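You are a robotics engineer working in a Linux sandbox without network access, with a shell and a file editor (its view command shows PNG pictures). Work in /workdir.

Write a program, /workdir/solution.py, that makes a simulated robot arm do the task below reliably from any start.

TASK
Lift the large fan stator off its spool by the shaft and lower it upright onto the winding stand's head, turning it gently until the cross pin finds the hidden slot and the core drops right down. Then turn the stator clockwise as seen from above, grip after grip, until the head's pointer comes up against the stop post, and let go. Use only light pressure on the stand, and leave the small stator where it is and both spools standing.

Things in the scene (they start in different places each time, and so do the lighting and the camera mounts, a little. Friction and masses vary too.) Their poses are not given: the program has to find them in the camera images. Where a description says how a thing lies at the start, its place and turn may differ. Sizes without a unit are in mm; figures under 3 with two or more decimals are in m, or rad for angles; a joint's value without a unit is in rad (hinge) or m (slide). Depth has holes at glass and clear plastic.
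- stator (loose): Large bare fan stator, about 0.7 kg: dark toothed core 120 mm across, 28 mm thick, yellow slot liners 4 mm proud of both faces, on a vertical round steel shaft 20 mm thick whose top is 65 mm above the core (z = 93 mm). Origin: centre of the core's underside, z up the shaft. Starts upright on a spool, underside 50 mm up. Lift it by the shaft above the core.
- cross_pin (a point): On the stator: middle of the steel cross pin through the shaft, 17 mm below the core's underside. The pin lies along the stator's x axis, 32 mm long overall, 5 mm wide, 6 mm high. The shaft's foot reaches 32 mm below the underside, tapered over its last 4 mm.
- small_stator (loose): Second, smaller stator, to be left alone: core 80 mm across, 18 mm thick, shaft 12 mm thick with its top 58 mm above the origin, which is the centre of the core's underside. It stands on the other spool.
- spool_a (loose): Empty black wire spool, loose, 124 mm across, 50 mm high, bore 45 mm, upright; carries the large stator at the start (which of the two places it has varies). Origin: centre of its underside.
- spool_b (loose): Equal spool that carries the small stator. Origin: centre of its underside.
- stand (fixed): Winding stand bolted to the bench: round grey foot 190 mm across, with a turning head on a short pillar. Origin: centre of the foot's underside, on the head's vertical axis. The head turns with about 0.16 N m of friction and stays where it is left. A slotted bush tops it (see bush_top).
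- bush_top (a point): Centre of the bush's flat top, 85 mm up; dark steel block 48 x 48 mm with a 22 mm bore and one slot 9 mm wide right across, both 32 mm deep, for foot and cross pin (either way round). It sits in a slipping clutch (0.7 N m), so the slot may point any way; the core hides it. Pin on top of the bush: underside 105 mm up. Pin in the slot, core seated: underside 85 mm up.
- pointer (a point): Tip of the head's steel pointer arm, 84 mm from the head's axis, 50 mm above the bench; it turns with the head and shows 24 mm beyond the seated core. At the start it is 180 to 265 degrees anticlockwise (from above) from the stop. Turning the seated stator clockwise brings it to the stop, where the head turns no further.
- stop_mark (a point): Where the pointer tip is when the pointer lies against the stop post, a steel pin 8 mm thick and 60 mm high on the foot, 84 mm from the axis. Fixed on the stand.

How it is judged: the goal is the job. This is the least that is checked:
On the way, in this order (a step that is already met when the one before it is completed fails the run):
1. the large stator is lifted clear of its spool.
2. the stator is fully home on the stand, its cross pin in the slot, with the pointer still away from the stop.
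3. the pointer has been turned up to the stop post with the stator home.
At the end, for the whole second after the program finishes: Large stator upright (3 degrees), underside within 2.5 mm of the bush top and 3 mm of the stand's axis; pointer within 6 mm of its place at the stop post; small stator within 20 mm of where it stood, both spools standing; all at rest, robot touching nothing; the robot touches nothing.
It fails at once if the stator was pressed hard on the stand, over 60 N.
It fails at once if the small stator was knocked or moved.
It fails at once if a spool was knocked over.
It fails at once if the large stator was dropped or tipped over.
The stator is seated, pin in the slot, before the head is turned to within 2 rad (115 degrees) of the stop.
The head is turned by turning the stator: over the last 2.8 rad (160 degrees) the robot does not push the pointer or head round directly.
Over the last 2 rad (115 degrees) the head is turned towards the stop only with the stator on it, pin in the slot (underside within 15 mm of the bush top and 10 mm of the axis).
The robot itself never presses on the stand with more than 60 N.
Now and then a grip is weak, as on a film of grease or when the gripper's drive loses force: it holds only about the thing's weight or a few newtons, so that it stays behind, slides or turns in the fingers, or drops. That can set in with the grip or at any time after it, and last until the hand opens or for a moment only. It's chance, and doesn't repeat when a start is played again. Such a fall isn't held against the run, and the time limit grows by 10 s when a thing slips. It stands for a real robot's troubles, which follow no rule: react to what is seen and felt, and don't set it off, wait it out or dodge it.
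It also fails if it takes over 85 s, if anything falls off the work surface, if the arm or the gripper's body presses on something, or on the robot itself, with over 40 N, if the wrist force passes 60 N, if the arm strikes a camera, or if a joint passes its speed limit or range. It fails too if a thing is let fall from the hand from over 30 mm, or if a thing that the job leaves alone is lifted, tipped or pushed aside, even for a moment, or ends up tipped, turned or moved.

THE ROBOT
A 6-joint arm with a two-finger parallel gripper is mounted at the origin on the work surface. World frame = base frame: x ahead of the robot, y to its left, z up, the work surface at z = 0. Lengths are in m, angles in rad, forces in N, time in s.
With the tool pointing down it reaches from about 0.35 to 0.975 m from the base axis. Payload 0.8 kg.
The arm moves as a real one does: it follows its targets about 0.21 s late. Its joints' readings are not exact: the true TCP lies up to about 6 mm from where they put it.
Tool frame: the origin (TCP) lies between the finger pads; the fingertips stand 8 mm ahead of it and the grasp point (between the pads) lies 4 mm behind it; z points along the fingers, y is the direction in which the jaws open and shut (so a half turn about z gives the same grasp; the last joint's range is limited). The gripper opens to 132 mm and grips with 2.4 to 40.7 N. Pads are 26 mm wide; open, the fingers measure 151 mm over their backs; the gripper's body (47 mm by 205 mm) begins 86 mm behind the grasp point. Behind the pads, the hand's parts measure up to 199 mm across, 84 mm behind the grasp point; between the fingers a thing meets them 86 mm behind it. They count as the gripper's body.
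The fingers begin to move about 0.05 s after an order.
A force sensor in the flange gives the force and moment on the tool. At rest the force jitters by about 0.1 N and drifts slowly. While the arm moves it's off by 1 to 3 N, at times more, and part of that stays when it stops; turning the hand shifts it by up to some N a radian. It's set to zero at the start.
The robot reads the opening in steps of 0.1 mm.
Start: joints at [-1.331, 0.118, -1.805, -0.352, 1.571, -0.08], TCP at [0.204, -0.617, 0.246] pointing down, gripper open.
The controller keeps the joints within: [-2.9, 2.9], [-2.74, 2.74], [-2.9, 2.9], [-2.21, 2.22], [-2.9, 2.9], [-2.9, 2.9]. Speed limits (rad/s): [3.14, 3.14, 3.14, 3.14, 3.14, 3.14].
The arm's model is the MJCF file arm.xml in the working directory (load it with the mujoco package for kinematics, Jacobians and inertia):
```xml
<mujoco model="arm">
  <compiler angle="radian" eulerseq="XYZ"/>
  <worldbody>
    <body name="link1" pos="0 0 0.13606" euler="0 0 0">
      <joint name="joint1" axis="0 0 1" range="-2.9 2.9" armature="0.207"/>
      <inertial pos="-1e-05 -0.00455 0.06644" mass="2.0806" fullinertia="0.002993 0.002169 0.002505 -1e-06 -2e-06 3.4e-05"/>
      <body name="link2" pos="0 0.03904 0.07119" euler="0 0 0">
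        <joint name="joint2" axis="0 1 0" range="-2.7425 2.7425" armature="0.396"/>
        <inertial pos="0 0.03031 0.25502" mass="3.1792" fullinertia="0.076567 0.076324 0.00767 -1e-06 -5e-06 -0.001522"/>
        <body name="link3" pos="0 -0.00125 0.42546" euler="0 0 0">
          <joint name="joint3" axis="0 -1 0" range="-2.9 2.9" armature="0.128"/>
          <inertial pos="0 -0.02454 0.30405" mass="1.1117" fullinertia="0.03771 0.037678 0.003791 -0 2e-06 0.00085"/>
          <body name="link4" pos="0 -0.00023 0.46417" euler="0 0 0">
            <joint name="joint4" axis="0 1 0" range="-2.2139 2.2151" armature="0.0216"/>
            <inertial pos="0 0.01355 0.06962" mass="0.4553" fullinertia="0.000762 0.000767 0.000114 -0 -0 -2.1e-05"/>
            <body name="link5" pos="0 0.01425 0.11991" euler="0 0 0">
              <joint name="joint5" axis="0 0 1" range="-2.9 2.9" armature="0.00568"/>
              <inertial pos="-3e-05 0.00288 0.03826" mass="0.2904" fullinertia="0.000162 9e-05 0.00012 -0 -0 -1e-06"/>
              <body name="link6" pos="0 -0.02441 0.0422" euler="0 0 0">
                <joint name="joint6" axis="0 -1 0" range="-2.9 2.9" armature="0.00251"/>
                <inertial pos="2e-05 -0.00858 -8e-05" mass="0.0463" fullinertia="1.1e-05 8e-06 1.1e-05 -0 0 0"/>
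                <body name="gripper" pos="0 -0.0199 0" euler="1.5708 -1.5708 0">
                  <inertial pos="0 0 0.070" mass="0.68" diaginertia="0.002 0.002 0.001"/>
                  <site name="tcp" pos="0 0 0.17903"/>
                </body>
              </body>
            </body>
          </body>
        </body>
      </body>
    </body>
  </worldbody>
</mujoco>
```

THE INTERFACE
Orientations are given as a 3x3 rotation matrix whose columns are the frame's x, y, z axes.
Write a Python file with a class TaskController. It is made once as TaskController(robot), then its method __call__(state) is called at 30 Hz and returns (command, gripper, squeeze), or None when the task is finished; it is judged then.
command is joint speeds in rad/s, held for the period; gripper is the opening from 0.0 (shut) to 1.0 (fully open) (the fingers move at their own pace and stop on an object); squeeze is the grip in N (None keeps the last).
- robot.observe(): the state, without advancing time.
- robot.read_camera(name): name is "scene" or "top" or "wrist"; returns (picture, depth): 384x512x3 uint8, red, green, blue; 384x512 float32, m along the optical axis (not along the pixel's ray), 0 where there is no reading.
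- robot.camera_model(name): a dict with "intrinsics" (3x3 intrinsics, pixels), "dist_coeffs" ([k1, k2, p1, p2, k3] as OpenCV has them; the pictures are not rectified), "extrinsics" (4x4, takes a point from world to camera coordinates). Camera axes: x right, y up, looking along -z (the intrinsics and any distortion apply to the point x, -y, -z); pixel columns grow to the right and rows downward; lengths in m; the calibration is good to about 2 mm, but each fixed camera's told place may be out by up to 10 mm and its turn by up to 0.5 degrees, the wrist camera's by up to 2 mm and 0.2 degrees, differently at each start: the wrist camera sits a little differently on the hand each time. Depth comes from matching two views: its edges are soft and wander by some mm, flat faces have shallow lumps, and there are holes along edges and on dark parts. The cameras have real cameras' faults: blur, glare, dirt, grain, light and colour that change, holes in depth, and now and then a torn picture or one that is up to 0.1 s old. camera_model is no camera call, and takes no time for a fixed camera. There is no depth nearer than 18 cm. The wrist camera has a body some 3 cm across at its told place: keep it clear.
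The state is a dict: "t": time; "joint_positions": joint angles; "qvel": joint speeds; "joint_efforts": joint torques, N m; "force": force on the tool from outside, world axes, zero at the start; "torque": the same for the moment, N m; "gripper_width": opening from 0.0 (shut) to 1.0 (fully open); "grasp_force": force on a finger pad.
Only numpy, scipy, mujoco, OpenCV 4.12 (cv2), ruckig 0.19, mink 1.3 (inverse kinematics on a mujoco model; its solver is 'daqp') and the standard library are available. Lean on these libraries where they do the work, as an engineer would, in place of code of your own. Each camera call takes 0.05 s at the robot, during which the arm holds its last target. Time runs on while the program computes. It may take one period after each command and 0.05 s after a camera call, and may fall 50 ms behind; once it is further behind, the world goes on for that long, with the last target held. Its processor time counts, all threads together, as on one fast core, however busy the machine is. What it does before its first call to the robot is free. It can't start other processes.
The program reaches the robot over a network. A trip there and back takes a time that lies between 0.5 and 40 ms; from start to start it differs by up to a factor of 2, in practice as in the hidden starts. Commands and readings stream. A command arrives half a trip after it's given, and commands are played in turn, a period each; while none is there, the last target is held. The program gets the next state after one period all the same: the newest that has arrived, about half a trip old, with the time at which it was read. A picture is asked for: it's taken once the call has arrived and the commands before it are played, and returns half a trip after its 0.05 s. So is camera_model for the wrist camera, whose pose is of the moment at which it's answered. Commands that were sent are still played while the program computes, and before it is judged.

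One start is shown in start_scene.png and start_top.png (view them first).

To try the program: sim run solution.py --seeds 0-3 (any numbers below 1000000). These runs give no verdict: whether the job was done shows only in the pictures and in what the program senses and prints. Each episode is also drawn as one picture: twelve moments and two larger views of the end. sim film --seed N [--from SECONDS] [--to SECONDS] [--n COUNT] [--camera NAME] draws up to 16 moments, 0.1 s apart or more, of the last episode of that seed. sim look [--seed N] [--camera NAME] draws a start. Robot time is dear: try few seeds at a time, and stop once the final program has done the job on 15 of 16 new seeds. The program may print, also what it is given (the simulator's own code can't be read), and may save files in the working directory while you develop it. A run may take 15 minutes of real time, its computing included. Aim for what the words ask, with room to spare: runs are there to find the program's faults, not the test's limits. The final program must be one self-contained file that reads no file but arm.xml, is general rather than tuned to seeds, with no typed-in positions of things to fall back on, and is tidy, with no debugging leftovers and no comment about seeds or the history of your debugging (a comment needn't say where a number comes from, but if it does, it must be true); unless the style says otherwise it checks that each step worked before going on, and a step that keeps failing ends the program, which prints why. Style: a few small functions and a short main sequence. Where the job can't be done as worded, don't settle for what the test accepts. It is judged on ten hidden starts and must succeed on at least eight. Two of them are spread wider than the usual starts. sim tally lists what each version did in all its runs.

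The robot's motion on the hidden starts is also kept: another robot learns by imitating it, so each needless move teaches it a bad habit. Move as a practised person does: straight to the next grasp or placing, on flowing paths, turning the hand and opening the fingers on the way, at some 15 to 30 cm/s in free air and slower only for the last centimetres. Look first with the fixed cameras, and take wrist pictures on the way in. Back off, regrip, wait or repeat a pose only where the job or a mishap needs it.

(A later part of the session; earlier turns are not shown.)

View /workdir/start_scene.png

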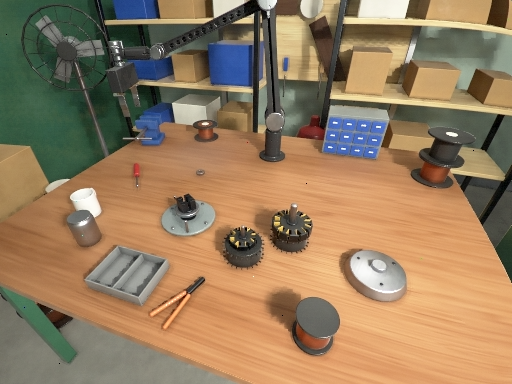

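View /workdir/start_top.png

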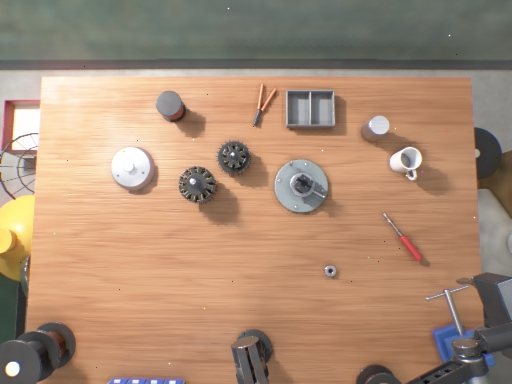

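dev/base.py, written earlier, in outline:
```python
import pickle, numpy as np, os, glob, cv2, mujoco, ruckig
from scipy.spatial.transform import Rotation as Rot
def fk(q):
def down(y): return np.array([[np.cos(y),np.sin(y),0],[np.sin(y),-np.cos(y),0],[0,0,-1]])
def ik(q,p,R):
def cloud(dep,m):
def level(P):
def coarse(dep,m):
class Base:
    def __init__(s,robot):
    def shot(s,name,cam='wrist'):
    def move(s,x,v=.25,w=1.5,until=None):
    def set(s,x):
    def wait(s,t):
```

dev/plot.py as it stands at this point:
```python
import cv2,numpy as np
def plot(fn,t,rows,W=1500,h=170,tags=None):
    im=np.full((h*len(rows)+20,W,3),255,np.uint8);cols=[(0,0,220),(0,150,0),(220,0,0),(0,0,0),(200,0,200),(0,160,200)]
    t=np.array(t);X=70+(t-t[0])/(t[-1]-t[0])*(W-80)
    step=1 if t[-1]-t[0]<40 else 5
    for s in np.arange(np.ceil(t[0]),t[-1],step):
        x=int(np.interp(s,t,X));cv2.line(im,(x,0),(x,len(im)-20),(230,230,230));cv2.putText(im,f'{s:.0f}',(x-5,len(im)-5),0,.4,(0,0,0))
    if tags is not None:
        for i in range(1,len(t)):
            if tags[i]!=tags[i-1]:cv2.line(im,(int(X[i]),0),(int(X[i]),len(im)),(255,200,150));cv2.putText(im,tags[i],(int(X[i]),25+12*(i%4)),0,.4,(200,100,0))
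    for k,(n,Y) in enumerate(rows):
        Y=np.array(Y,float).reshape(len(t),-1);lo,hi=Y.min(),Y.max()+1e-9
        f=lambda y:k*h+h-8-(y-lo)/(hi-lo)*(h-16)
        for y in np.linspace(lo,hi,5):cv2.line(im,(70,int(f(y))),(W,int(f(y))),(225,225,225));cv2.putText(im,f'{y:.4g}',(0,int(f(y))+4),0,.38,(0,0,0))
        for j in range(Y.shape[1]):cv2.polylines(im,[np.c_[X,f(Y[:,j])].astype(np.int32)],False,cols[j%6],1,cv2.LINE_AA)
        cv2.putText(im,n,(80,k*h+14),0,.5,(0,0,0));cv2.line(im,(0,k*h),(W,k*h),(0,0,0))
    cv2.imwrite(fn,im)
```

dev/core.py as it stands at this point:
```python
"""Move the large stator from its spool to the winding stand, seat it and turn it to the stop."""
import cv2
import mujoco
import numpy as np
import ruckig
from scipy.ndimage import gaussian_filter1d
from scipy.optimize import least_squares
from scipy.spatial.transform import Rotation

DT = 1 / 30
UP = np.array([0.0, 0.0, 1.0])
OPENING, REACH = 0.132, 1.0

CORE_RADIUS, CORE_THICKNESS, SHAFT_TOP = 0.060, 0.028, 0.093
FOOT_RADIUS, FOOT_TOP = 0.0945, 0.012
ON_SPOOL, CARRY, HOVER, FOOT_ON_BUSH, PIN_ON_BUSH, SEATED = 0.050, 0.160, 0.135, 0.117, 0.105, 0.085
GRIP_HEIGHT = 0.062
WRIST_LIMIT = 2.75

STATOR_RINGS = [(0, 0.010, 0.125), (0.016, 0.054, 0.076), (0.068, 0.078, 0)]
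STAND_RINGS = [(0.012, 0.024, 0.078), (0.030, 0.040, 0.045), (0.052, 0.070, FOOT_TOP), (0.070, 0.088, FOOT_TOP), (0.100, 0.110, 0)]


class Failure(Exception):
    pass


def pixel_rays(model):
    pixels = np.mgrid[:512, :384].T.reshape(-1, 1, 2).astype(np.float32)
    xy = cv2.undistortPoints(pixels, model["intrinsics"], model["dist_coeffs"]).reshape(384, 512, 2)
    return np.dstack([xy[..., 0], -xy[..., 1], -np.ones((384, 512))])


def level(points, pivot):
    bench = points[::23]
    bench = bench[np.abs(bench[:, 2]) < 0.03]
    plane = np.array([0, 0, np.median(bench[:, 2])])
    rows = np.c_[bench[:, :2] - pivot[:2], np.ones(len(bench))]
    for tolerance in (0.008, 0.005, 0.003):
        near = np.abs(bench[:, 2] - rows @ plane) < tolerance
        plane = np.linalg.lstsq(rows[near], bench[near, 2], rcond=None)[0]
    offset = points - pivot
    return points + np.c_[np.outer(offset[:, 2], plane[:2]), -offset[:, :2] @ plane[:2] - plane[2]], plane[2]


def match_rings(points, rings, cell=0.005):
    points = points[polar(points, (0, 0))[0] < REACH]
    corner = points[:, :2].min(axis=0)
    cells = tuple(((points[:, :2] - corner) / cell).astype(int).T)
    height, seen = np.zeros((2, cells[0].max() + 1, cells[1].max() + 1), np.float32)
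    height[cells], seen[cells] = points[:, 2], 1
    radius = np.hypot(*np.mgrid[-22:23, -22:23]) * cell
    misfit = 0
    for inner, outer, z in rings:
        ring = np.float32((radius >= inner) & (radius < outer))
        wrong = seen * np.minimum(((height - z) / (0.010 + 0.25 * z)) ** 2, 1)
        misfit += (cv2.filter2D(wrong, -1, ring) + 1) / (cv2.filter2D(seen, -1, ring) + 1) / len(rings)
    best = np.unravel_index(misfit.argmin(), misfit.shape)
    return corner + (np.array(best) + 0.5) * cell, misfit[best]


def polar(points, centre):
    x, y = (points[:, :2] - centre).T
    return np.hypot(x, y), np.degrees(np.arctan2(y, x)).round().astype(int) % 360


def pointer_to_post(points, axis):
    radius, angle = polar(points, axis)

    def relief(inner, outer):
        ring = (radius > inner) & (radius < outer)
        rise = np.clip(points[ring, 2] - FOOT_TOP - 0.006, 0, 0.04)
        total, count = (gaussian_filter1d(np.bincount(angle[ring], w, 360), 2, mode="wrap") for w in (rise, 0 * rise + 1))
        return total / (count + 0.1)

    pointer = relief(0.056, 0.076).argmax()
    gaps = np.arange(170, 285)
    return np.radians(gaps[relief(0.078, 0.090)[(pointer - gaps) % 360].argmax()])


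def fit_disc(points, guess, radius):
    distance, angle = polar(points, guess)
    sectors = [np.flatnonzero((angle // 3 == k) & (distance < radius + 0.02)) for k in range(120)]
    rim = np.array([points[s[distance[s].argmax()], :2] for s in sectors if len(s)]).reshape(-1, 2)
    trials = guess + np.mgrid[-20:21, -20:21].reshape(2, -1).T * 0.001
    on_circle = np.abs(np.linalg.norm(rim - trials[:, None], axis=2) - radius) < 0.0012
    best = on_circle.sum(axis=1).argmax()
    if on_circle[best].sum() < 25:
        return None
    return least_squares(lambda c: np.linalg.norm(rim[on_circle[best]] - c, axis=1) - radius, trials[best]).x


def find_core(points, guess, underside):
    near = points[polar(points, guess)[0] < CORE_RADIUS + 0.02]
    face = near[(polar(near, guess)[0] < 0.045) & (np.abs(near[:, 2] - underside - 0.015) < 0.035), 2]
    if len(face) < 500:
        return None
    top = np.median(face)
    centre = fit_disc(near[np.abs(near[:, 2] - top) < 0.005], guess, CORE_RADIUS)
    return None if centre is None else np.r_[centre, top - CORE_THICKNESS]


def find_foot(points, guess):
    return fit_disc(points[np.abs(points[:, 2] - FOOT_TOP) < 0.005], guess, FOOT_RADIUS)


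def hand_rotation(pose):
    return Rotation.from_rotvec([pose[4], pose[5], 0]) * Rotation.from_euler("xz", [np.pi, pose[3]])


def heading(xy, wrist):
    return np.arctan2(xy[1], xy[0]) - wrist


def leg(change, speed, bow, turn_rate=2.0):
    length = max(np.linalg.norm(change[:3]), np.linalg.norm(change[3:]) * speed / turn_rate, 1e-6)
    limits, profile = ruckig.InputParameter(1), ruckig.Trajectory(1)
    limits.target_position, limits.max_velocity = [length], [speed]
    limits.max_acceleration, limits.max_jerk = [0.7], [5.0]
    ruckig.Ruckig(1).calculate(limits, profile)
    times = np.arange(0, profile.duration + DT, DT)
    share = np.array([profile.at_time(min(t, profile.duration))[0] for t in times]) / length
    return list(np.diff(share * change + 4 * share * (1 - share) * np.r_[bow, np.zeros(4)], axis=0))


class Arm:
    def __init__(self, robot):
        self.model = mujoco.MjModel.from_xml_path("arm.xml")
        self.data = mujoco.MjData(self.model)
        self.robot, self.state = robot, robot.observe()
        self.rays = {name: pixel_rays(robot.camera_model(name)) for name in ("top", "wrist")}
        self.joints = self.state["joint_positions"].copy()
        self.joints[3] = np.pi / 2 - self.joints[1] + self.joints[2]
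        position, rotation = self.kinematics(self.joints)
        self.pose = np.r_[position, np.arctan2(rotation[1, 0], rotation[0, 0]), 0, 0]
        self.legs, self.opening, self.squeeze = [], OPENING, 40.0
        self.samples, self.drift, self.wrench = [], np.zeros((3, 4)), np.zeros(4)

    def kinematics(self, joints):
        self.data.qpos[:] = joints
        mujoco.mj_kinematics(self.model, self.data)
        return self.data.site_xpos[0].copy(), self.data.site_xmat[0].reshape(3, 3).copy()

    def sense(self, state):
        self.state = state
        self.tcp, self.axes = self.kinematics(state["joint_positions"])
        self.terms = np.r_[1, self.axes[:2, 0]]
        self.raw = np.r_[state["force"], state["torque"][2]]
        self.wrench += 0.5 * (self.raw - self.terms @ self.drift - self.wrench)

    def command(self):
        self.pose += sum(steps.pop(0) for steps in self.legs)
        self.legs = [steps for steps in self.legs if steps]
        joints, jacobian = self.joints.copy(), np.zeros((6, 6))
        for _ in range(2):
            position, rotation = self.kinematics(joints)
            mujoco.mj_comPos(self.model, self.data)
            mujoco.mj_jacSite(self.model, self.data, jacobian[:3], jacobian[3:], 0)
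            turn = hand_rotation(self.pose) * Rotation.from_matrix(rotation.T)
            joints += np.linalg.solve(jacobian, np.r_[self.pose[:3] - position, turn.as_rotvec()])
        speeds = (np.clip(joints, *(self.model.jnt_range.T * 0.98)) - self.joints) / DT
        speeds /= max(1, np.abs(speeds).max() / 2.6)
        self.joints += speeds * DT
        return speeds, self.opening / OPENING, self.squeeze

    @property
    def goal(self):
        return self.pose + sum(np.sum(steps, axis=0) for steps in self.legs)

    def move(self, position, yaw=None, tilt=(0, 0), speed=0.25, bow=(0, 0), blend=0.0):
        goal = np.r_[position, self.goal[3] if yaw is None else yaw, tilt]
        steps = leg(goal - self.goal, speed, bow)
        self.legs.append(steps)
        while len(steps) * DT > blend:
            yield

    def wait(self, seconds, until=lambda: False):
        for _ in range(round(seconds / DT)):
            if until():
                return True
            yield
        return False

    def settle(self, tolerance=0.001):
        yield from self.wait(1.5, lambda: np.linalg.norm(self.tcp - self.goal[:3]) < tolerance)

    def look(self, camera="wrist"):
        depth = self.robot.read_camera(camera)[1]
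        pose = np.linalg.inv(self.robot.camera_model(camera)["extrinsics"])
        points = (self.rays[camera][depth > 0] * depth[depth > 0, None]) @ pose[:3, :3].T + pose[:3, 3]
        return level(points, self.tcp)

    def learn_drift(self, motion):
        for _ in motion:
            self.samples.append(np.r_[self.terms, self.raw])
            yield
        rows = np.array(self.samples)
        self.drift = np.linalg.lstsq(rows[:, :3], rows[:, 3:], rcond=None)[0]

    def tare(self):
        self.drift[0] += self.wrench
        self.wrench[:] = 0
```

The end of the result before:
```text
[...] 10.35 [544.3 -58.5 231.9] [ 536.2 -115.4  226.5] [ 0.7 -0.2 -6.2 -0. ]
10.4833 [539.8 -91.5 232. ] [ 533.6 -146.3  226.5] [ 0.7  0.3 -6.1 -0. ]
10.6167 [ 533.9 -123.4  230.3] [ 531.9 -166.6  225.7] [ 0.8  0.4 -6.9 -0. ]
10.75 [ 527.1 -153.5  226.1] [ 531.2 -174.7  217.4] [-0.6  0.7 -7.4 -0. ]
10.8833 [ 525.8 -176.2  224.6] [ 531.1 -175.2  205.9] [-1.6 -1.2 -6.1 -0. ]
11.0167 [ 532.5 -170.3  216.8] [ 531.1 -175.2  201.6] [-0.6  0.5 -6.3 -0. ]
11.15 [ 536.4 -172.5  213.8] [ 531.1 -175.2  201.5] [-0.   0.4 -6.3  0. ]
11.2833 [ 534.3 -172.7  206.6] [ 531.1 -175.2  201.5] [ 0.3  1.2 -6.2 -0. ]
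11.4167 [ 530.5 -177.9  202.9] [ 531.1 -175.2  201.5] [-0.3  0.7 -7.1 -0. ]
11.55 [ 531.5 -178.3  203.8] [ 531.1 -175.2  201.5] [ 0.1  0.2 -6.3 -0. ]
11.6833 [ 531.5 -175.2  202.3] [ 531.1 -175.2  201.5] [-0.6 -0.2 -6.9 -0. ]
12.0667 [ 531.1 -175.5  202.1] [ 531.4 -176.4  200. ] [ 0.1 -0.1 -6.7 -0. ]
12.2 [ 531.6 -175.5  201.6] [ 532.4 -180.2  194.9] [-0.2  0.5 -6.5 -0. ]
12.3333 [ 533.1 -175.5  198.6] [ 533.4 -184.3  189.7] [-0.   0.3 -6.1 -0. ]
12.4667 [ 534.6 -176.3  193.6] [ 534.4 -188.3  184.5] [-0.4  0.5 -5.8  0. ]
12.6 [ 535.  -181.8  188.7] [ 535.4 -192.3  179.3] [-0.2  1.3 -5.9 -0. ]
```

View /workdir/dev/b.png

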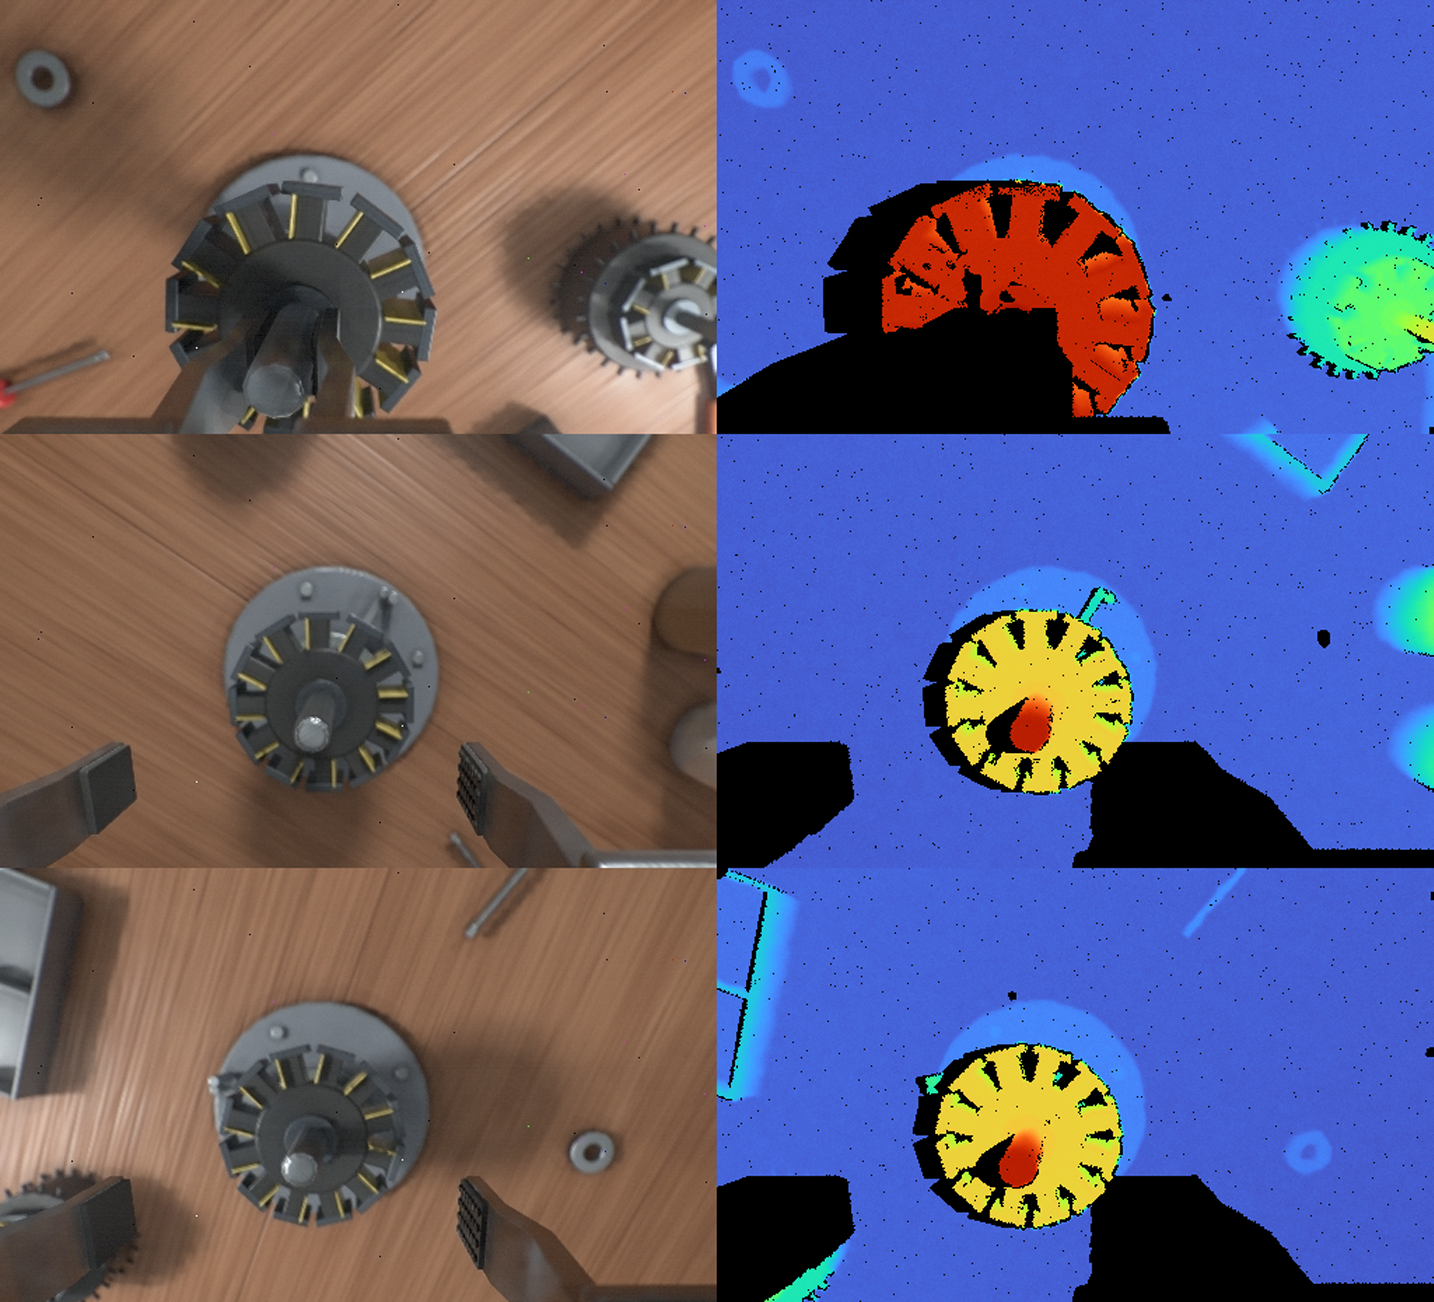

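```bash
cd /workdir; cat > dev/p5.py <<'E'
import pickle,cv2,numpy as np
from base import *
from plot import plot
d=pickle.load(open('dev/e2.pkl','rb'));L=[l for l in d['log'] if 4<l['t']<25];g=lambda k:np.array([l[k] for l in L])
q=L[0]['joint_positions'];Q=[]
for l in L:q=ik(q,l['pose'][:3],down(l['pose'][3]));Q.append(q)
Q=np.array(Q);t=g('t');Qd=np.array([np.interp(t-.27,t,Q[:,j]) for j in range(6)]).T
e=g('joint_positions')-Qd;Z=np.array([fk(q)[:3,2] for q in g('joint_positions')])
plot('dev/a.png',t[10:],[(n,np.array(v)[10:]) for n,v in [('e123',e[:,:3]),('e45',e[:,3:5]),('tilt',Z[:,:2]),('F',g('w')[:,:3]),('eff45',g('joint_efforts')[:,3:5]),('tcp-cmd',np.clip(g('tcp')-np.array([np.interp(t-.27,t,g('pose')[:,j]) for j in range(3)]).T,-.02,.02))]],tags=g('tag')[10:])
E
python dev/p5.py; sim film --seed 1 --from 7.8 --to 9.0 --n 12 --camera scene
```

View /workdir/dev/a.png

```text
picture: /workdir/pics/part_0_1.png
```

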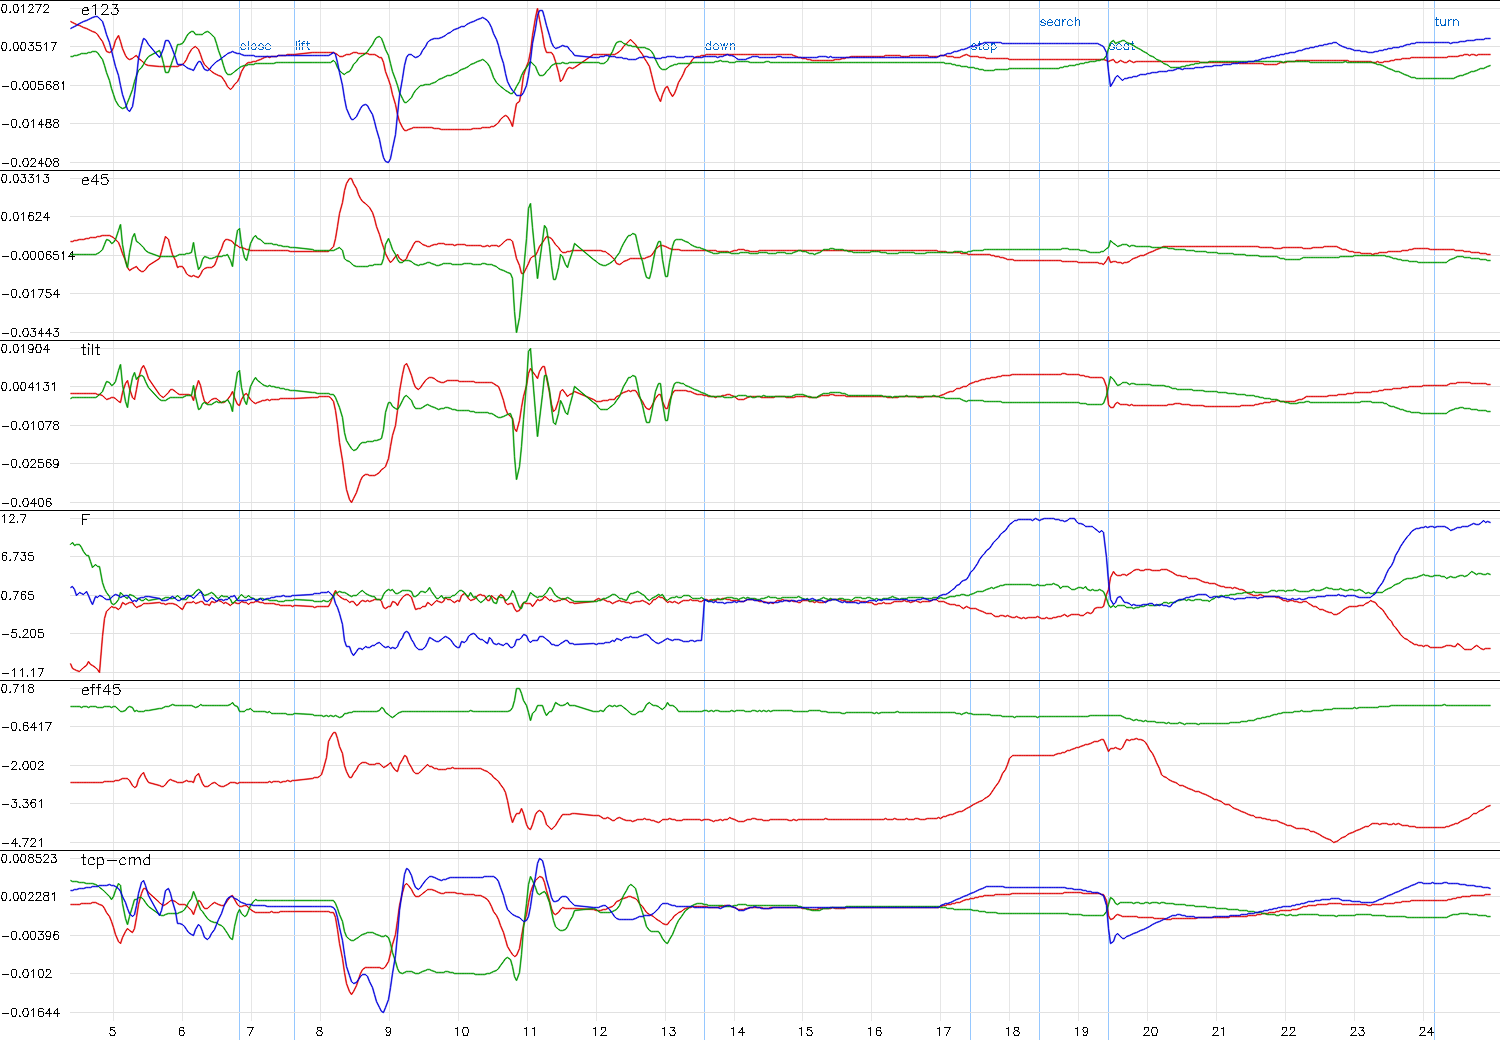

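```bash
cd /workdir; cat > solution.py <<'E'
"""Move the large stator from its spool to the winding stand, seat it and turn it to the stop.

The steps are generators that yield once per control period. Lengths are in m, angles in rad.
A hand pose is (x, y, z, yaw, lean about x, lean about y); without lean the hand points down.
"""
import cv2
import mujoco
import numpy as np
import ruckig
from scipy.ndimage import gaussian_filter1d
from scipy.optimize import least_squares
from scipy.spatial.transform import Rotation

DT = 1 / 30
UP = np.array([0.0, 0.0, 1.0])
REACH, OPENING, SQUEEZE, WRIST_LIMIT = 1.0, 0.132, 40.0, 2.75
GIVE = 0.0007  # m/s by which the compliant hand yields to 1 N

CORE_RADIUS, CORE_THICKNESS, SHAFT_WIDTH = 0.060, 0.028, 0.020
FOOT_RADIUS, FOOT_TOP = 0.0945, 0.012  # the stand's foot as the depth pictures show it
GRIP_HEIGHT = 0.064  # TCP above the core's underside
# Heights of the core's underside above the bench.
ON_SPOOL, CARRY, ARRIVE, HOVER, PIN_ON_BUSH, SEATED = 0.050, 0.165, 0.148, 0.124, 0.105, 0.085
# Moments that tell that the head is being turned, and that it has met the stop, in N m.
TURNING, BLOCKED = 0.09, 0.35

# What the top camera sees of each thing: rings of (inner radius, outer radius, height).
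STATOR_RINGS = [(0, 0.010, 0.125), (0.016, 0.054, 0.076), (0.068, 0.078, 0)]
STAND_RINGS = [(0.012, 0.024, 0.078), (0.030, 0.040, 0.045), (0.052, 0.070, FOOT_TOP),
               (0.070, 0.088, FOOT_TOP), (0.100, 0.110, 0)]


class Failure(Exception):
    """A step kept failing; the message says which."""


class Slipped(Exception):
    """The stator is no longer in the hand."""


# ---------------------------------------------------------------- seeing

def pixel_rays(model):
    """Each pixel's ray in camera coordinates, scaled to unit depth."""
    pixels = np.mgrid[:512, :384].T.reshape(-1, 1, 2).astype(np.float32)
    xy = cv2.undistortPoints(pixels, model["intrinsics"], model["dist_coeffs"]).reshape(384, 512, 2)
    return np.dstack([xy[..., 0], -xy[..., 1], -np.ones((384, 512))])


def level(points, pivot):
    """Tip the points about the pivot and shift them so that the bench is z = 0; also return the shift."""
    bench = points[::23][np.abs(points[::23, 2]) < 0.03]
    plane = np.array([0, 0, np.median(bench[:, 2])])
    rows = np.c_[bench[:, :2] - pivot[:2], np.ones(len(bench))]
    for tolerance in (0.008, 0.005, 0.003):
        near = np.abs(bench[:, 2] - rows @ plane) < tolerance
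        plane = np.linalg.lstsq(rows[near], bench[near, 2], rcond=None)[0]
    tip = Rotation.from_rotvec([-plane[1], plane[0], 0]).as_matrix()
    return (points - pivot) @ tip.T + (pivot - plane[2] * UP), plane[2]


def around(points, centre, radius):
    return points[(points[:, 0] - centre[0]) ** 2 + (points[:, 1] - centre[1]) ** 2 < radius ** 2]


def polar(points, centre):
    """Distance from the centre and bearing in whole degrees."""
    x, y = (points[:, :2] - centre[:2]).T
    return np.hypot(x, y), np.degrees(np.arctan2(y, x)).round().astype(int) % 360


def match_rings(points, rings, cell=0.005):
    """Where the height map shows the given rings best, or None if it shows them nowhere."""
    corner = points[:, :2].min(axis=0)
    cells = tuple(((points[:, :2] - corner) / cell).astype(int).T)
    height, seen = np.zeros((2, cells[0].max() + 1, cells[1].max() + 1), np.float32)
    height[cells], seen[cells] = points[:, 2], 1
    misfit = 0
    for inner, outer, z in rings:
        n = int(outer / cell)
        radius = np.hypot(*np.mgrid[-n:n + 1, -n:n + 1]) * cell
        ring = np.float32((radius >= inner) & (radius < outer))
        wrong = seen * np.minimum(((height - z) / (0.010 + 0.25 * z)) ** 2, 1)
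        misfit += (cv2.filter2D(wrong, -1, ring) + 1) / (cv2.filter2D(seen, -1, ring) + 1) / len(rings)
    best = np.unravel_index(misfit.argmin(), misfit.shape)
    return corner + (np.array(best) + 0.5) * cell if misfit[best] < 0.32 else None


def pointer_travel(points, axis):
    """How far the head has to turn: from the pointer's ridge clockwise to the post's bump."""
    points = around(points, axis, FOOT_RADIUS)
    radius, bearing = polar(points, axis)
    rise = np.clip(points[:, 2] - FOOT_TOP - 0.006, 0, 0.04)

    def relief(inner, outer):
        ring = (radius > inner) & (radius < outer)
        total, count = (gaussian_filter1d(np.bincount(bearing, weights, 360), 2, mode="wrap")
                        for weights in (rise * ring, 1.0 * ring))
        return total / (count + 0.1)

    pointer, gaps = relief(0.056, 0.076).argmax(), np.arange(165, 295)
    half_widths = 5
    return np.radians(gaps[relief(0.078, 0.090)[(pointer - gaps) % 360].argmax()] - half_widths)


def fit_disc(points, guess, radius):
    """Centre of a partly hidden disc from its outermost points, or None if too little rim shows."""
    points = around(points, guess, radius + 0.03)
    distance, bearing = polar(points, guess)
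    outermost_first = np.argsort(-distance)
    rim = points[outermost_first[np.unique(bearing[outermost_first] // 3, return_index=True)[1]], :2]
    trials = guess[:2] + np.mgrid[-28:29, -28:29].reshape(2, -1).T * 0.001
    on_circle = np.abs(np.hypot(rim[:, 0] - trials[:, :1], rim[:, 1] - trials[:, 1:]) - radius) < 0.0012
    best = on_circle.sum(axis=1).argmax()
    rim = rim[on_circle[best]]
    if len(rim) < 22:
        return None
    return least_squares(lambda centre: np.linalg.norm(rim - centre, axis=1) - radius, trials[best]).x


def find_core(points, guess):
    """Origin of the upright stator near the guessed one, or None."""
    heights = around(points, guess, 0.045)[:, 2]
    heights = heights[np.abs(heights - guess[2] - 0.015) < 0.04]
    if len(heights) < 500:
        return None
    top = np.median(heights)
    centre = fit_disc(points[np.abs(points[:, 2] - top) < 0.005], guess, CORE_RADIUS)
    return None if centre is None else np.r_[centre, top - CORE_THICKNESS]


def find_foot(points, guess):
    """Place of the stand's axis near the guessed one, or None."""
    return fit_disc(points[np.abs(points[:, 2] - FOOT_TOP) < 0.005], guess, FOOT_RADIUS)


# ---------------------------------------------------------------- moving

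def hand_rotation(pose):
    return Rotation.from_rotvec([pose[4], pose[5], 0]) * Rotation.from_euler("xz", [np.pi, pose[3]])


def wound_up(place):
    """The yaw at this place that leaves the wrist the most clockwise travel."""
    return np.arctan2(place[1], place[0]) + WRIST_LIMIT


def leg(change, speed, bow):
    """Pose increments of one jerk-limited move, bowed sideways at its middle."""
    length = max(np.linalg.norm(change[:3]), 0.11 * np.linalg.norm(change[3:]), 1e-6)
    limits, profile = ruckig.InputParameter(1), ruckig.Trajectory(1)
    limits.target_position, limits.max_velocity = [length], [speed]
    limits.max_acceleration, limits.max_jerk = [0.6], [2.5]
    ruckig.Ruckig(1).calculate(limits, profile)
    times = np.minimum(np.arange(0, profile.duration + DT, DT), profile.duration)
    share = np.array([profile.at_time(t)[0] for t in times]) / length
    return list(np.diff(share * change + 4 * share * (1 - share) * np.r_[bow, np.zeros(4)], axis=0))


class Arm:
    """Hand pose control, corrected force readings and depth pictures."""

    def __init__(self, robot):
        self.model = mujoco.MjModel.from_xml_path("arm.xml")
        self.data = mujoco.MjData(self.model)
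        self.robot, self.mount = robot, None
        self.rays = {name: pixel_rays(robot.camera_model(name)) for name in ("top", "wrist")}
        # The servos' first target points straight down, whatever sag the readings show.
        self.joints = robot.observe()["joint_positions"].copy()
        self.joints[3] = np.pi / 2 - self.joints[1] + self.joints[2]
        frame = self.frame(self.joints)
        self.pose = np.r_[frame[:3, 3], np.arctan2(frame[1, 0], frame[0, 0]), 0, 0]
        self.legs, self.opening, self.compliant = [], OPENING, False
        self.drift, self.wrench = np.zeros((3, 4)), np.zeros(4)  # wrench: force and moment about z
        self.bench, self.yaw, self.head_turned = 0.0, self.pose[3], 0.0

    def frame(self, joints):
        self.data.qpos[:] = joints
        mujoco.mj_kinematics(self.model, self.data)
        return np.r_[np.c_[self.data.site_xmat[0].reshape(3, 3), self.data.site_xpos[0]], [[0, 0, 0, 1]]]

    def sense(self, state):
        frame = self.frame(state["joint_positions"])
        self.state, self.tcp, self.width = state, frame[:3, 3], state["gripper_width"] * OPENING
        self.terms, self.raw = np.r_[1, frame[:2, 0]], np.r_[state["force"], state["torque"][2]]
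        self.wrench += 0.5 * (self.raw - self.terms @ self.drift - self.wrench)
        turn = (np.arctan2(frame[1, 0], frame[0, 0]) - self.yaw + np.pi) % (2 * np.pi) - np.pi
        self.yaw += turn
        if self.compliant and self.wrench[3] > TURNING:
            self.head_turned -= turn

    def command(self):
        self.pose += sum(steps.pop(0) for steps in self.legs if steps)
        if self.compliant:
            self.pose[:3] += GIVE * DT * self.wrench[:3]
        joints, jacobian = self.joints.copy(), np.zeros((6, 6))
        for _ in range(2):
            frame = self.frame(joints)
            mujoco.mj_comPos(self.model, self.data)
            mujoco.mj_jacSite(self.model, self.data, jacobian[:3], jacobian[3:], 0)
            turn = hand_rotation(self.pose) * Rotation.from_matrix(frame[:3, :3].T)
            joints += np.linalg.solve(jacobian, np.r_[self.pose[:3] - frame[:3, 3], turn.as_rotvec()])
        speeds = (np.clip(joints, *(0.98 * self.model.jnt_range.T)) - self.joints) / DT
        speeds /= max(1, np.abs(speeds).max() / 2.6)
        self.joints += speeds * DT
        return speeds, self.opening / OPENING, SQUEEZE

    @property
    def goal(self):
        return self.pose + sum(np.sum(steps, axis=0) for steps in self.legs)

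    def move(self, place, yaw=None, lean=(0, 0), speed=0.25, bow=(0, 0), blend=0.0):
        """Start a move; return `blend` seconds before its end, so that the next one overlaps it."""
        steps = leg(np.r_[place, self.goal[3] if yaw is None else yaw, lean] - self.goal, speed, bow)
        self.legs.append(steps)
        while len(steps) * DT > blend:
            yield

    def wait(self, seconds, until=lambda: False):
        for _ in range(round(seconds / DT)):
            if until():
                return True
            yield
        return False

    def arrive(self, tolerance):
        yield from self.wait(0.8, lambda: np.linalg.norm(self.tcp - self.goal[:3]) < tolerance)

    def set_fingers(self, opening):
        """Open to the given width, or with 0 close on the shaft; tell whether that came about."""
        self.opening = opening
        if opening:
            return (yield from self.wait(1, lambda: self.width > opening - 0.004))
        yield from self.wait(1, lambda: self.state["grasp_force"] > 0.8 * SQUEEZE)
        return abs(self.width - SHAFT_WIDTH) < 0.004 and self.state["grasp_force"] > 0.5 * SQUEEZE

    def learn_drift(self, motion):
        """The sensor's offset is a sinusoid of the hand's yaw: fit it during an empty-handed move."""
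        rows = []
        for _ in motion:
            rows.append(np.r_[self.terms, self.raw])
            yield
        self.drift = np.linalg.lstsq(np.array(rows)[:, :3], np.array(rows)[:, 3:], rcond=None)[0]

    def look(self, camera="wrist"):
        """A depth picture as points above the bench, and the TCP at the moment it was taken."""
        if camera == "wrist" and self.mount is None:
            extrinsics = self.robot.camera_model(camera)["extrinsics"]
            self.mount = np.linalg.inv(extrinsics @ self.frame(self.robot.observe()["joint_positions"]))
        depth = self.robot.read_camera(camera)[1]
        after = self.robot.observe()
        frame = self.frame(after["joint_positions"] - 0.05 * after["qvel"])
        pose = frame @ self.mount if camera == "wrist" else np.linalg.inv(self.robot.camera_model(camera)["extrinsics"])
        points = (self.rays[camera] * depth[..., None])[depth > 0] @ pose[:3, :3].T + pose[:3, 3]
        points, self.bench = level(points, frame[:3, 3])
        return points, frame[:3, 3]


# ---------------------------------------------------------------- the job

def survey(arm):
    """Rough stator origin, stand axis and pointer travel from the top camera."""
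    for _ in range(4):
        points = around(arm.look("top")[0], (0, 0), REACH)
        points = points[points[:, 0] > 0]
        stator, axis = match_rings(points, STATOR_RINGS), match_rings(points, STAND_RINGS)
        if stator is not None and axis is not None:
            return np.r_[stator, ON_SPOOL], axis, pointer_travel(points, axis)
    raise Failure("the top camera does not show the large stator and the stand")


def approach(arm, rough):
    """Swing over to the stator, winding the wrist up, and measure it on the way down."""
    middle = (arm.pose[:2] + rough[:2]) / 2
    bow = middle * max(0, 0.45 / np.linalg.norm(middle) - 1)
    yield from arm.learn_drift(arm.move(rough + 0.185 * UP, wound_up(rough), speed=0.28, bow=bow, blend=0.45))
    yield from arm.move(rough + 0.125 * UP, speed=0.12, blend=0.3)
    for _ in range(4):
        origin = find_core(arm.look()[0], rough)
        if origin is not None:
            return origin
        yield
    raise Failure("the wrist camera does not show the stator on its spool")


def held(arm, axis=None):
    """The held stator's origin, the TCP's offset from it and, given a guess, the stand's axis."""
    for _ in range(4):
        points, tcp = arm.look()
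        origin = find_core(points, tcp - (GRIP_HEIGHT + arm.bench) * UP)
        if origin is None:
            continue
        found = None if axis is None else find_foot(points, axis)
        if axis is None or found is not None:
            return origin, tcp - origin, found
    if origin is None:
        raise Slipped
    raise Failure("the wrist camera does not show the stand's foot")


def pick(arm, origin):
    """Grip the shaft and ease the stator up; set it back and grip again if it does not come along."""
    for _ in range(4):
        grip = origin + (GRIP_HEIGHT + arm.bench) * UP
        arm.opening = 0.05
        yield from arm.move(grip, speed=0.12)
        yield from arm.arrive(0.003)
        if (yield from arm.set_fingers(0)):
            yield from arm.move(grip + 0.028 * UP, speed=0.045, blend=0.1)
            if held(arm)[1][2] - arm.bench < GRIP_HEIGHT + 0.006:
                return
            print("the stator stayed behind: gripping again")
            yield from arm.move(grip + 0.01 * UP, speed=0.05)
        yield from arm.set_fingers(0.05)
    raise Failure("the stator does not come along with the hand")


def guarded(arm, motion):
    """Pass a motion on for as long as the shaft is between the fingers."""
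    for _ in motion:
        if arm.width < SHAFT_WIDTH / 2:
            raise Slipped
        yield


def carry(arm, axis):
    """Bring the stator to just above the bush; return the stand's axis as seen on arrival."""
    above = GRIP_HEIGHT + arm.bench
    yield from arm.move(np.r_[arm.goal[:2], CARRY + above], speed=0.2, blend=0.45)
    yield from arm.move(np.r_[axis, ARRIVE + above], wound_up(axis))
    yield from arm.arrive(0.012)
    _, offset, axis = held(arm, axis)
    yield from arm.move(np.r_[axis, HOVER] + offset, speed=0.06)
    yield from arm.arrive(0.002)
    return axis


def lower(arm, height):
    """Sink compliantly, briskly until the TCP's given height, until the stand bears the stator."""
    arm.compliant = True
    while arm.pose[2] > height and arm.wrench[2] < -2.5:
        arm.pose[2] -= 0.02 * DT
        yield
    yield from arm.wait(1, lambda: arm.wrench[2] > -2 or arm.tcp[2] < height - 0.003)


def search(arm):
    """Turn the stator under its own weight until the pin drops; tell whether it did."""
    start, turned, rate = arm.tcp[2], arm.head_turned, 0
    end = max(arm.pose[3] - 3.6, wound_up(arm.pose) - 2 * WRIST_LIMIT)
    while arm.pose[3] > end:
        rate = min(rate + 3 * DT, 0.8)
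        arm.pose[3] -= rate * DT
        yield
        if arm.tcp[2] < start - 0.002 or arm.head_turned > turned + 0.1:
            return True
    return False


def regrip(arm, axis, underside, needed):
    """Let go, wind the wrist back until it has the needed travel, and grip the shaft again."""
    arm.compliant = False
    yield from arm.set_fingers(0.036)
    spent = wound_up(axis) - 2 * WRIST_LIMIT
    yaw = np.clip(spent + needed, arm.pose[3], wound_up(axis))
    yield from arm.move(np.r_[arm.pose[:2], underside + GRIP_HEIGHT + arm.bench], yaw)
    yield from arm.wait(0.6, lambda: abs(arm.yaw - yaw) < 0.03)
    yield from arm.set_fingers(0)
    arm.compliant = True


def seat(arm, axis):
    """Take the step that the stator's measured height calls for, until it is home."""
    arm.drift[0] += arm.wrench * [1, 1, 0, 1]
    for _ in range(12):
        origin, offset, _ = held(arm)
        if origin[2] < SEATED + 0.0015:
            return
        if origin[2] < PIN_ON_BUSH - 0.0025:
            yield from lower(arm, SEATED + offset[2])
        elif origin[2] < PIN_ON_BUSH + 0.003:
            if (yield from search(arm)):
                yield from lower(arm, SEATED + offset[2])
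            else:
                print("no slot found: gripping again")
                yield from regrip(arm, axis, origin[2], 3.6)
        elif arm.compliant:
            print("the foot missed the bore: lifting it off")
            arm.compliant = False
            yield from arm.move(np.r_[axis, HOVER] + offset, speed=0.05)
            yield from arm.arrive(0.002)
        else:
            _, offset, axis = held(arm, axis)
            yield from arm.move(np.r_[axis, HOVER - 0.004] + offset, speed=0.03, blend=0.1)
            yield from lower(arm, PIN_ON_BUSH + offset[2])
    raise Failure("the stator does not go home on the stand")


def stroke(arm, axis, travel):
    """Turn clockwise until the head is blocked (True), the wrist is spent or the shaft slips."""
    spent, rate, last_bite = wound_up(axis) - 2 * WRIST_LIMIT, 0, arm.yaw
    give_up = arm.head_turned + max(travel - arm.head_turned, 0.8) + 0.4
    while arm.wrench[3] < BLOCKED:
        if arm.wrench[3] > TURNING:
            last_bite = arm.yaw
        if last_bite - arm.yaw > 0.45 or arm.head_turned > give_up:
            print("the shaft turns in the fingers: gripping again")
            arm.pose[3] = arm.yaw
            return False
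        if arm.yaw < spent + 0.04:
            return False
        ahead = min(travel - arm.head_turned - (arm.yaw - arm.pose[3]) - 0.15, arm.pose[3] - spent)
        rate = min(rate + 3 * DT, 1.4, 0.25 + np.sqrt(4 * max(ahead, 0)))
        arm.pose[3] = max(arm.pose[3] - rate * DT, spent)
        yield
    arm.pose[3] = arm.yaw + 0.03
    return True


def turn_to_stop(arm, axis, travel):
    """Turn grip after grip until the stop is felt about where the top camera showed it."""
    for _ in range(7):
        blocked = yield from stroke(arm, axis, travel)
        yield from arm.wait(0.4, lambda: arm.wrench[3] < BLOCKED)
        left = travel - arm.head_turned
        if blocked and left < 0.4:
            print(f"stop felt after {np.degrees(arm.head_turned):.0f} of {np.degrees(travel):.0f} degrees")
            return
        yield from regrip(arm, axis, SEATED, max(left, 0) + 0.6)
    raise Failure("the pointer does not come up to the stop")


def let_go(arm):
    arm.compliant = False
    yield from arm.set_fingers(0.05)
    yield from arm.move(arm.pose[:3] + 0.07 * UP, speed=0.2)
    yield from arm.arrive(0.005)


def job(arm):
    rough, axis, travel = survey(arm)
    origin = yield from approach(arm, rough)
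    axis += (origin - rough)[:2]  # the top camera's error is much the same at both places
    yield from pick(arm, origin)
    axis = yield from guarded(arm, carry(arm, axis))
    yield from seat(arm, axis)
    yield from turn_to_stop(arm, axis, travel)
    yield from let_go(arm)


class TaskController:
    def __init__(self, robot):
        self.arm = Arm(robot)
        self.steps = job(self.arm)

    def __call__(self, state):
        self.arm.sense(state)
        try:
            next(self.steps)
        except StopIteration:
            print("done")
            return None
        except Failure as reason:
            print(f"giving up: {reason}")
            return None
        return self.arm.command()
E
python - <<'E'
s=open('/workdir/solution.py').read()
s=s.replace('''    for _ in motion:
        if arm.width < SHAFT_WIDTH / 2:
            raise Slipped
        yield
''','''    while arm.width > SHAFT_WIDTH / 2:
        try:
            yield next(motion)
        except StopIteration as end:
            return end.value
    raise Slipped
''')
open('/workdir/solution.py','w').write(s)
E
cat > dev/wrap.py <<'E'

import pickle,os,traceback,time
np.set_printoptions(precision=4,suppress=True,linewidth=150)
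class Rec:
    def __init__(s,r):s.r=r;s.pics=[];s.m={}
    def observe(s):return s.r.observe()
    def camera_model(s,n):
        s.m[n]=s.r.camera_model(n);return s.m[n]
    def read_camera(s,n):
        p=s.r.read_camera(n);s.pics.append(dict(name=n,im=p[0],dep=p[1],b=s.r.observe()));return p
_TC=TaskController;_held=held
def held(arm,*a,**k):
    r=_held(arm,*a,**k);print(' held %.1f'%arm.state['t'],*r,round(arm.bench,4));return r
class TaskController(_TC):
    def __init__(s,robot):
        s.rec=Rec(robot);super().__init__(s.rec);s.log=[];s.after=0
    def __call__(s,st):
        a=s.arm
        if s.after:
            s.after+=1;a.sense(st);r=(np.zeros(6),a.opening/OPENING,40) if s.after<45 else None
        else:
          try:r=super().__call__(st)
          except Exception:
            print(traceback.format_exc()[-400:]);s.after=1;r=(np.zeros(6),a.opening/OPENING,40)
        g=s.steps;n=[]
        while g is not None and g.gi_frame is not None:
            n.append(g.__name__);g=g.gi_yieldfrom or g.gi_frame.f_locals.get('motion')
        n=[x for x in n if x not in('move','wait','arrive','guarded')]
        s.log.append(dict(st,pose=a.pose.copy(),tcp=a.tcp,w=a.wrench.copy(),tag=n[-1] if n else '',turned=a.head_turned))
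        if r is None:
            s.rec.read_camera('wrist');s.rec.read_camera('top')
            f=f'dev/r{int(time.time())%100000}_{os.getpid()}.pkl';print(f)
            pickle.dump(dict(log=s.log,pics=s.rec.pics,m=s.rec.m,mount=a.mount),open(f,'wb'))
        return r
E
cat > dev/go.sh <<'E'
cd /workdir; cat solution.py dev/wrap.py $2 > dev/run.py; sim run dev/run.py --seeds $1
E
sh dev/go.sh 2-5
```

```text
seed 2: ran (16.94 s, 0.19 s of it while the program computed)
  peaks (forces smoothed over 0.04 s; joint_speed as a share of its limit): {'wrist_N': 10.88, 'joint_speed': 0.33}
  printed:
     held 6.7 [0.5001 0.2032 0.0594] [ 0.0005 -0.0003  0.0716] None 0.0056
     held 9.8 [ 0.5727 -0.2252  0.1427] [-0.0008  0.0001  0.0734] [ 0.5735 -0.2228] 0.007
     held 10.7 [ 0.5736 -0.2206  0.1252] [-0.001  -0.001   0.0722] None 0.0061
     held 10.7 [ 0.5752 -0.222   0.1258] [-0.0011 -0.0002  0.0735] [ 0.5739 -0.2226] 0.0071
     held 12.7 [ 0.5746 -0.223   0.1041] [-0.0004 -0.0007  0.0728] None 0.0066
     held 14.7 [ 0.5677 -0.2225  0.0982] [-0.0002  0.0017  0.0709] None 0.0043
     held 14.7 [ 0.5691 -0.2233  0.0988] [-0.0002  0.0011  0.0741] None 0.0076
     held 14.7 [ 0.5682 -0.2232  0.0983] [-0.0004  0.0008  0.072 ] None 0.0057
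     held 14.7 [ 0.5687 -0.2234  0.0985] [-0.0004  0.0008  0.073 ] None 0.0067
     held 14.7 [ 0.5692 -0.2228  0.0985] [-0.0007  0.0007  0.0726] None 0.0063
     held 14.7 [ 0.5692 -0.2223  0.0988] [-0.0008  0.0009  0.0729] None 0.0065
     held 14.7 [ 0.5689 -0.2225  0.0996] [-0.0004  0.0012  0.073 ] None 0.0067
     held 14.7 [ 0.5691 -0.2224  0.0998] [-0.0007  0.001   0.0728] None 0.0064
     held 14.7 [ 0.5691 -0.2224  0.0999] [-0.0007  0.0011  0.0729] None 0.0065
     held 14.7 [ 0.569  -0.2222  0.0999] [-0.0006  0.0009  0.0728] None 0.0065
    giving up: the stator does not go home on the stand
    dev/r16410_5673.pkl
seed 3: ran (26.1 s, 0.23 s of it while the program computed)
  peaks (forces smoothed over 0.04 s; joint_speed as a share of its limit): {'wrist_N': 9.68, 'joint_speed': 0.5}
  printed:
     held 6.4 [0.606  0.0762 0.0582] [ 0.0009 -0.0002  0.0702] None 0.0051
     held 9.1 [ 0.4545 -0.2021  0.1486] [-0.0008 -0.0003  0.0706] [ 0.4567 -0.2012] 0.0053
     held 10.2 [ 0.4565 -0.2025  0.1249] [-0.0009  0.      0.0708] None 0.0054
     held 10.2 [ 0.4567 -0.2017  0.1246] [-0.0008 -0.0002  0.0708] [ 0.4564 -0.2022] 0.0054
     held 12.1 [ 0.4574 -0.2028  0.1047] [-0.0003 -0.0003  0.0706] None 0.0053
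     held 17.0 [ 0.4533 -0.2019  0.0847] [0.0002 0.0007 0.0706] None 0.0053
    stop felt after 193 of 190 degrees
    done
    dev/r16423_5672.pkl
seed 4: ran (25.65 s, 0.2 s of it while the program computed)
  peaks (forces smoothed over 0.04 s; joint_speed as a share of its limit): {'wrist_N': 9.28, 'joint_speed': 0.55}
  printed:
     held 6.5 [0.4479 0.1713 0.0631] [-0.0002 -0.0001  0.0688] None 0.0049
     held 9.6 [ 0.5445 -0.2184  0.1479] [-0.001  -0.0001  0.0681] [ 0.5494 -0.2226] 0.0041
     held 10.8 [ 0.55   -0.2208  0.1242] [-0.0009 -0.0002  0.068 ] None 0.0039
     held 10.8 [ 0.55   -0.2213  0.124 ] [-0.0009  0.0002  0.0683] [ 0.5492 -0.2236] 0.0042
     held 12.6 [ 0.5503 -0.2238  0.1049] [-0.0009 -0.      0.0681] None 0.0041
     held 16.3 [ 0.5468 -0.2232  0.085 ] [0.0007 0.0012 0.0683] None 0.0041
    stop felt after 234 of 240 degrees
    done
    dev/r16421_5676.pkl
seed 5: ran (22.32 s, 0.11 s of it while the program computed)
  peaks (forces smoothed over 0.04 s; joint_speed as a share of its limit): {'wrist_N': 7.91, 'joint_speed': 0.45}
  printed:
     held 6.8 [0.5334 0.2442 0.0617] [-0.0001 -0.0009  0.0668] None 0.004
     held 10.3 [ 0.5002 -0.2683  0.1502] [-0.0017  0.      0.0672] [ 0.5042 -0.2693] 0.0042
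     held 11.5 [ 0.5041 -0.2689  0.1248] [-0.0012 -0.0001  0.0669] None 0.0039
     held 11.5 [ 0.5052 -0.2673  0.1246] [-0.0013 -0.0002  0.0671] [ 0.5037 -0.2697] 0.0041
     held 13.6 [ 0.5049 -0.2707  0.1048] [-0.0011 -0.0002  0.0669] None 0.004
     held 15.9 [ 0.5046 -0.2712  0.0847] [-0.001   0.0009  0.0669] None 0.0039
    stop felt after 189 of 197 degrees
    done
    dev/r16414_5674.pkl
seed 2 drawn, picture: /workdir/pics/film_12_2.png
seed 3 drawn, picture: /workdir/pics/film_12_3.png
seed 4 drawn, picture: /workdir/pics/film_12_4.png
seed 5 drawn, picture: /workdir/pics/film_12_5.png
4 run
```

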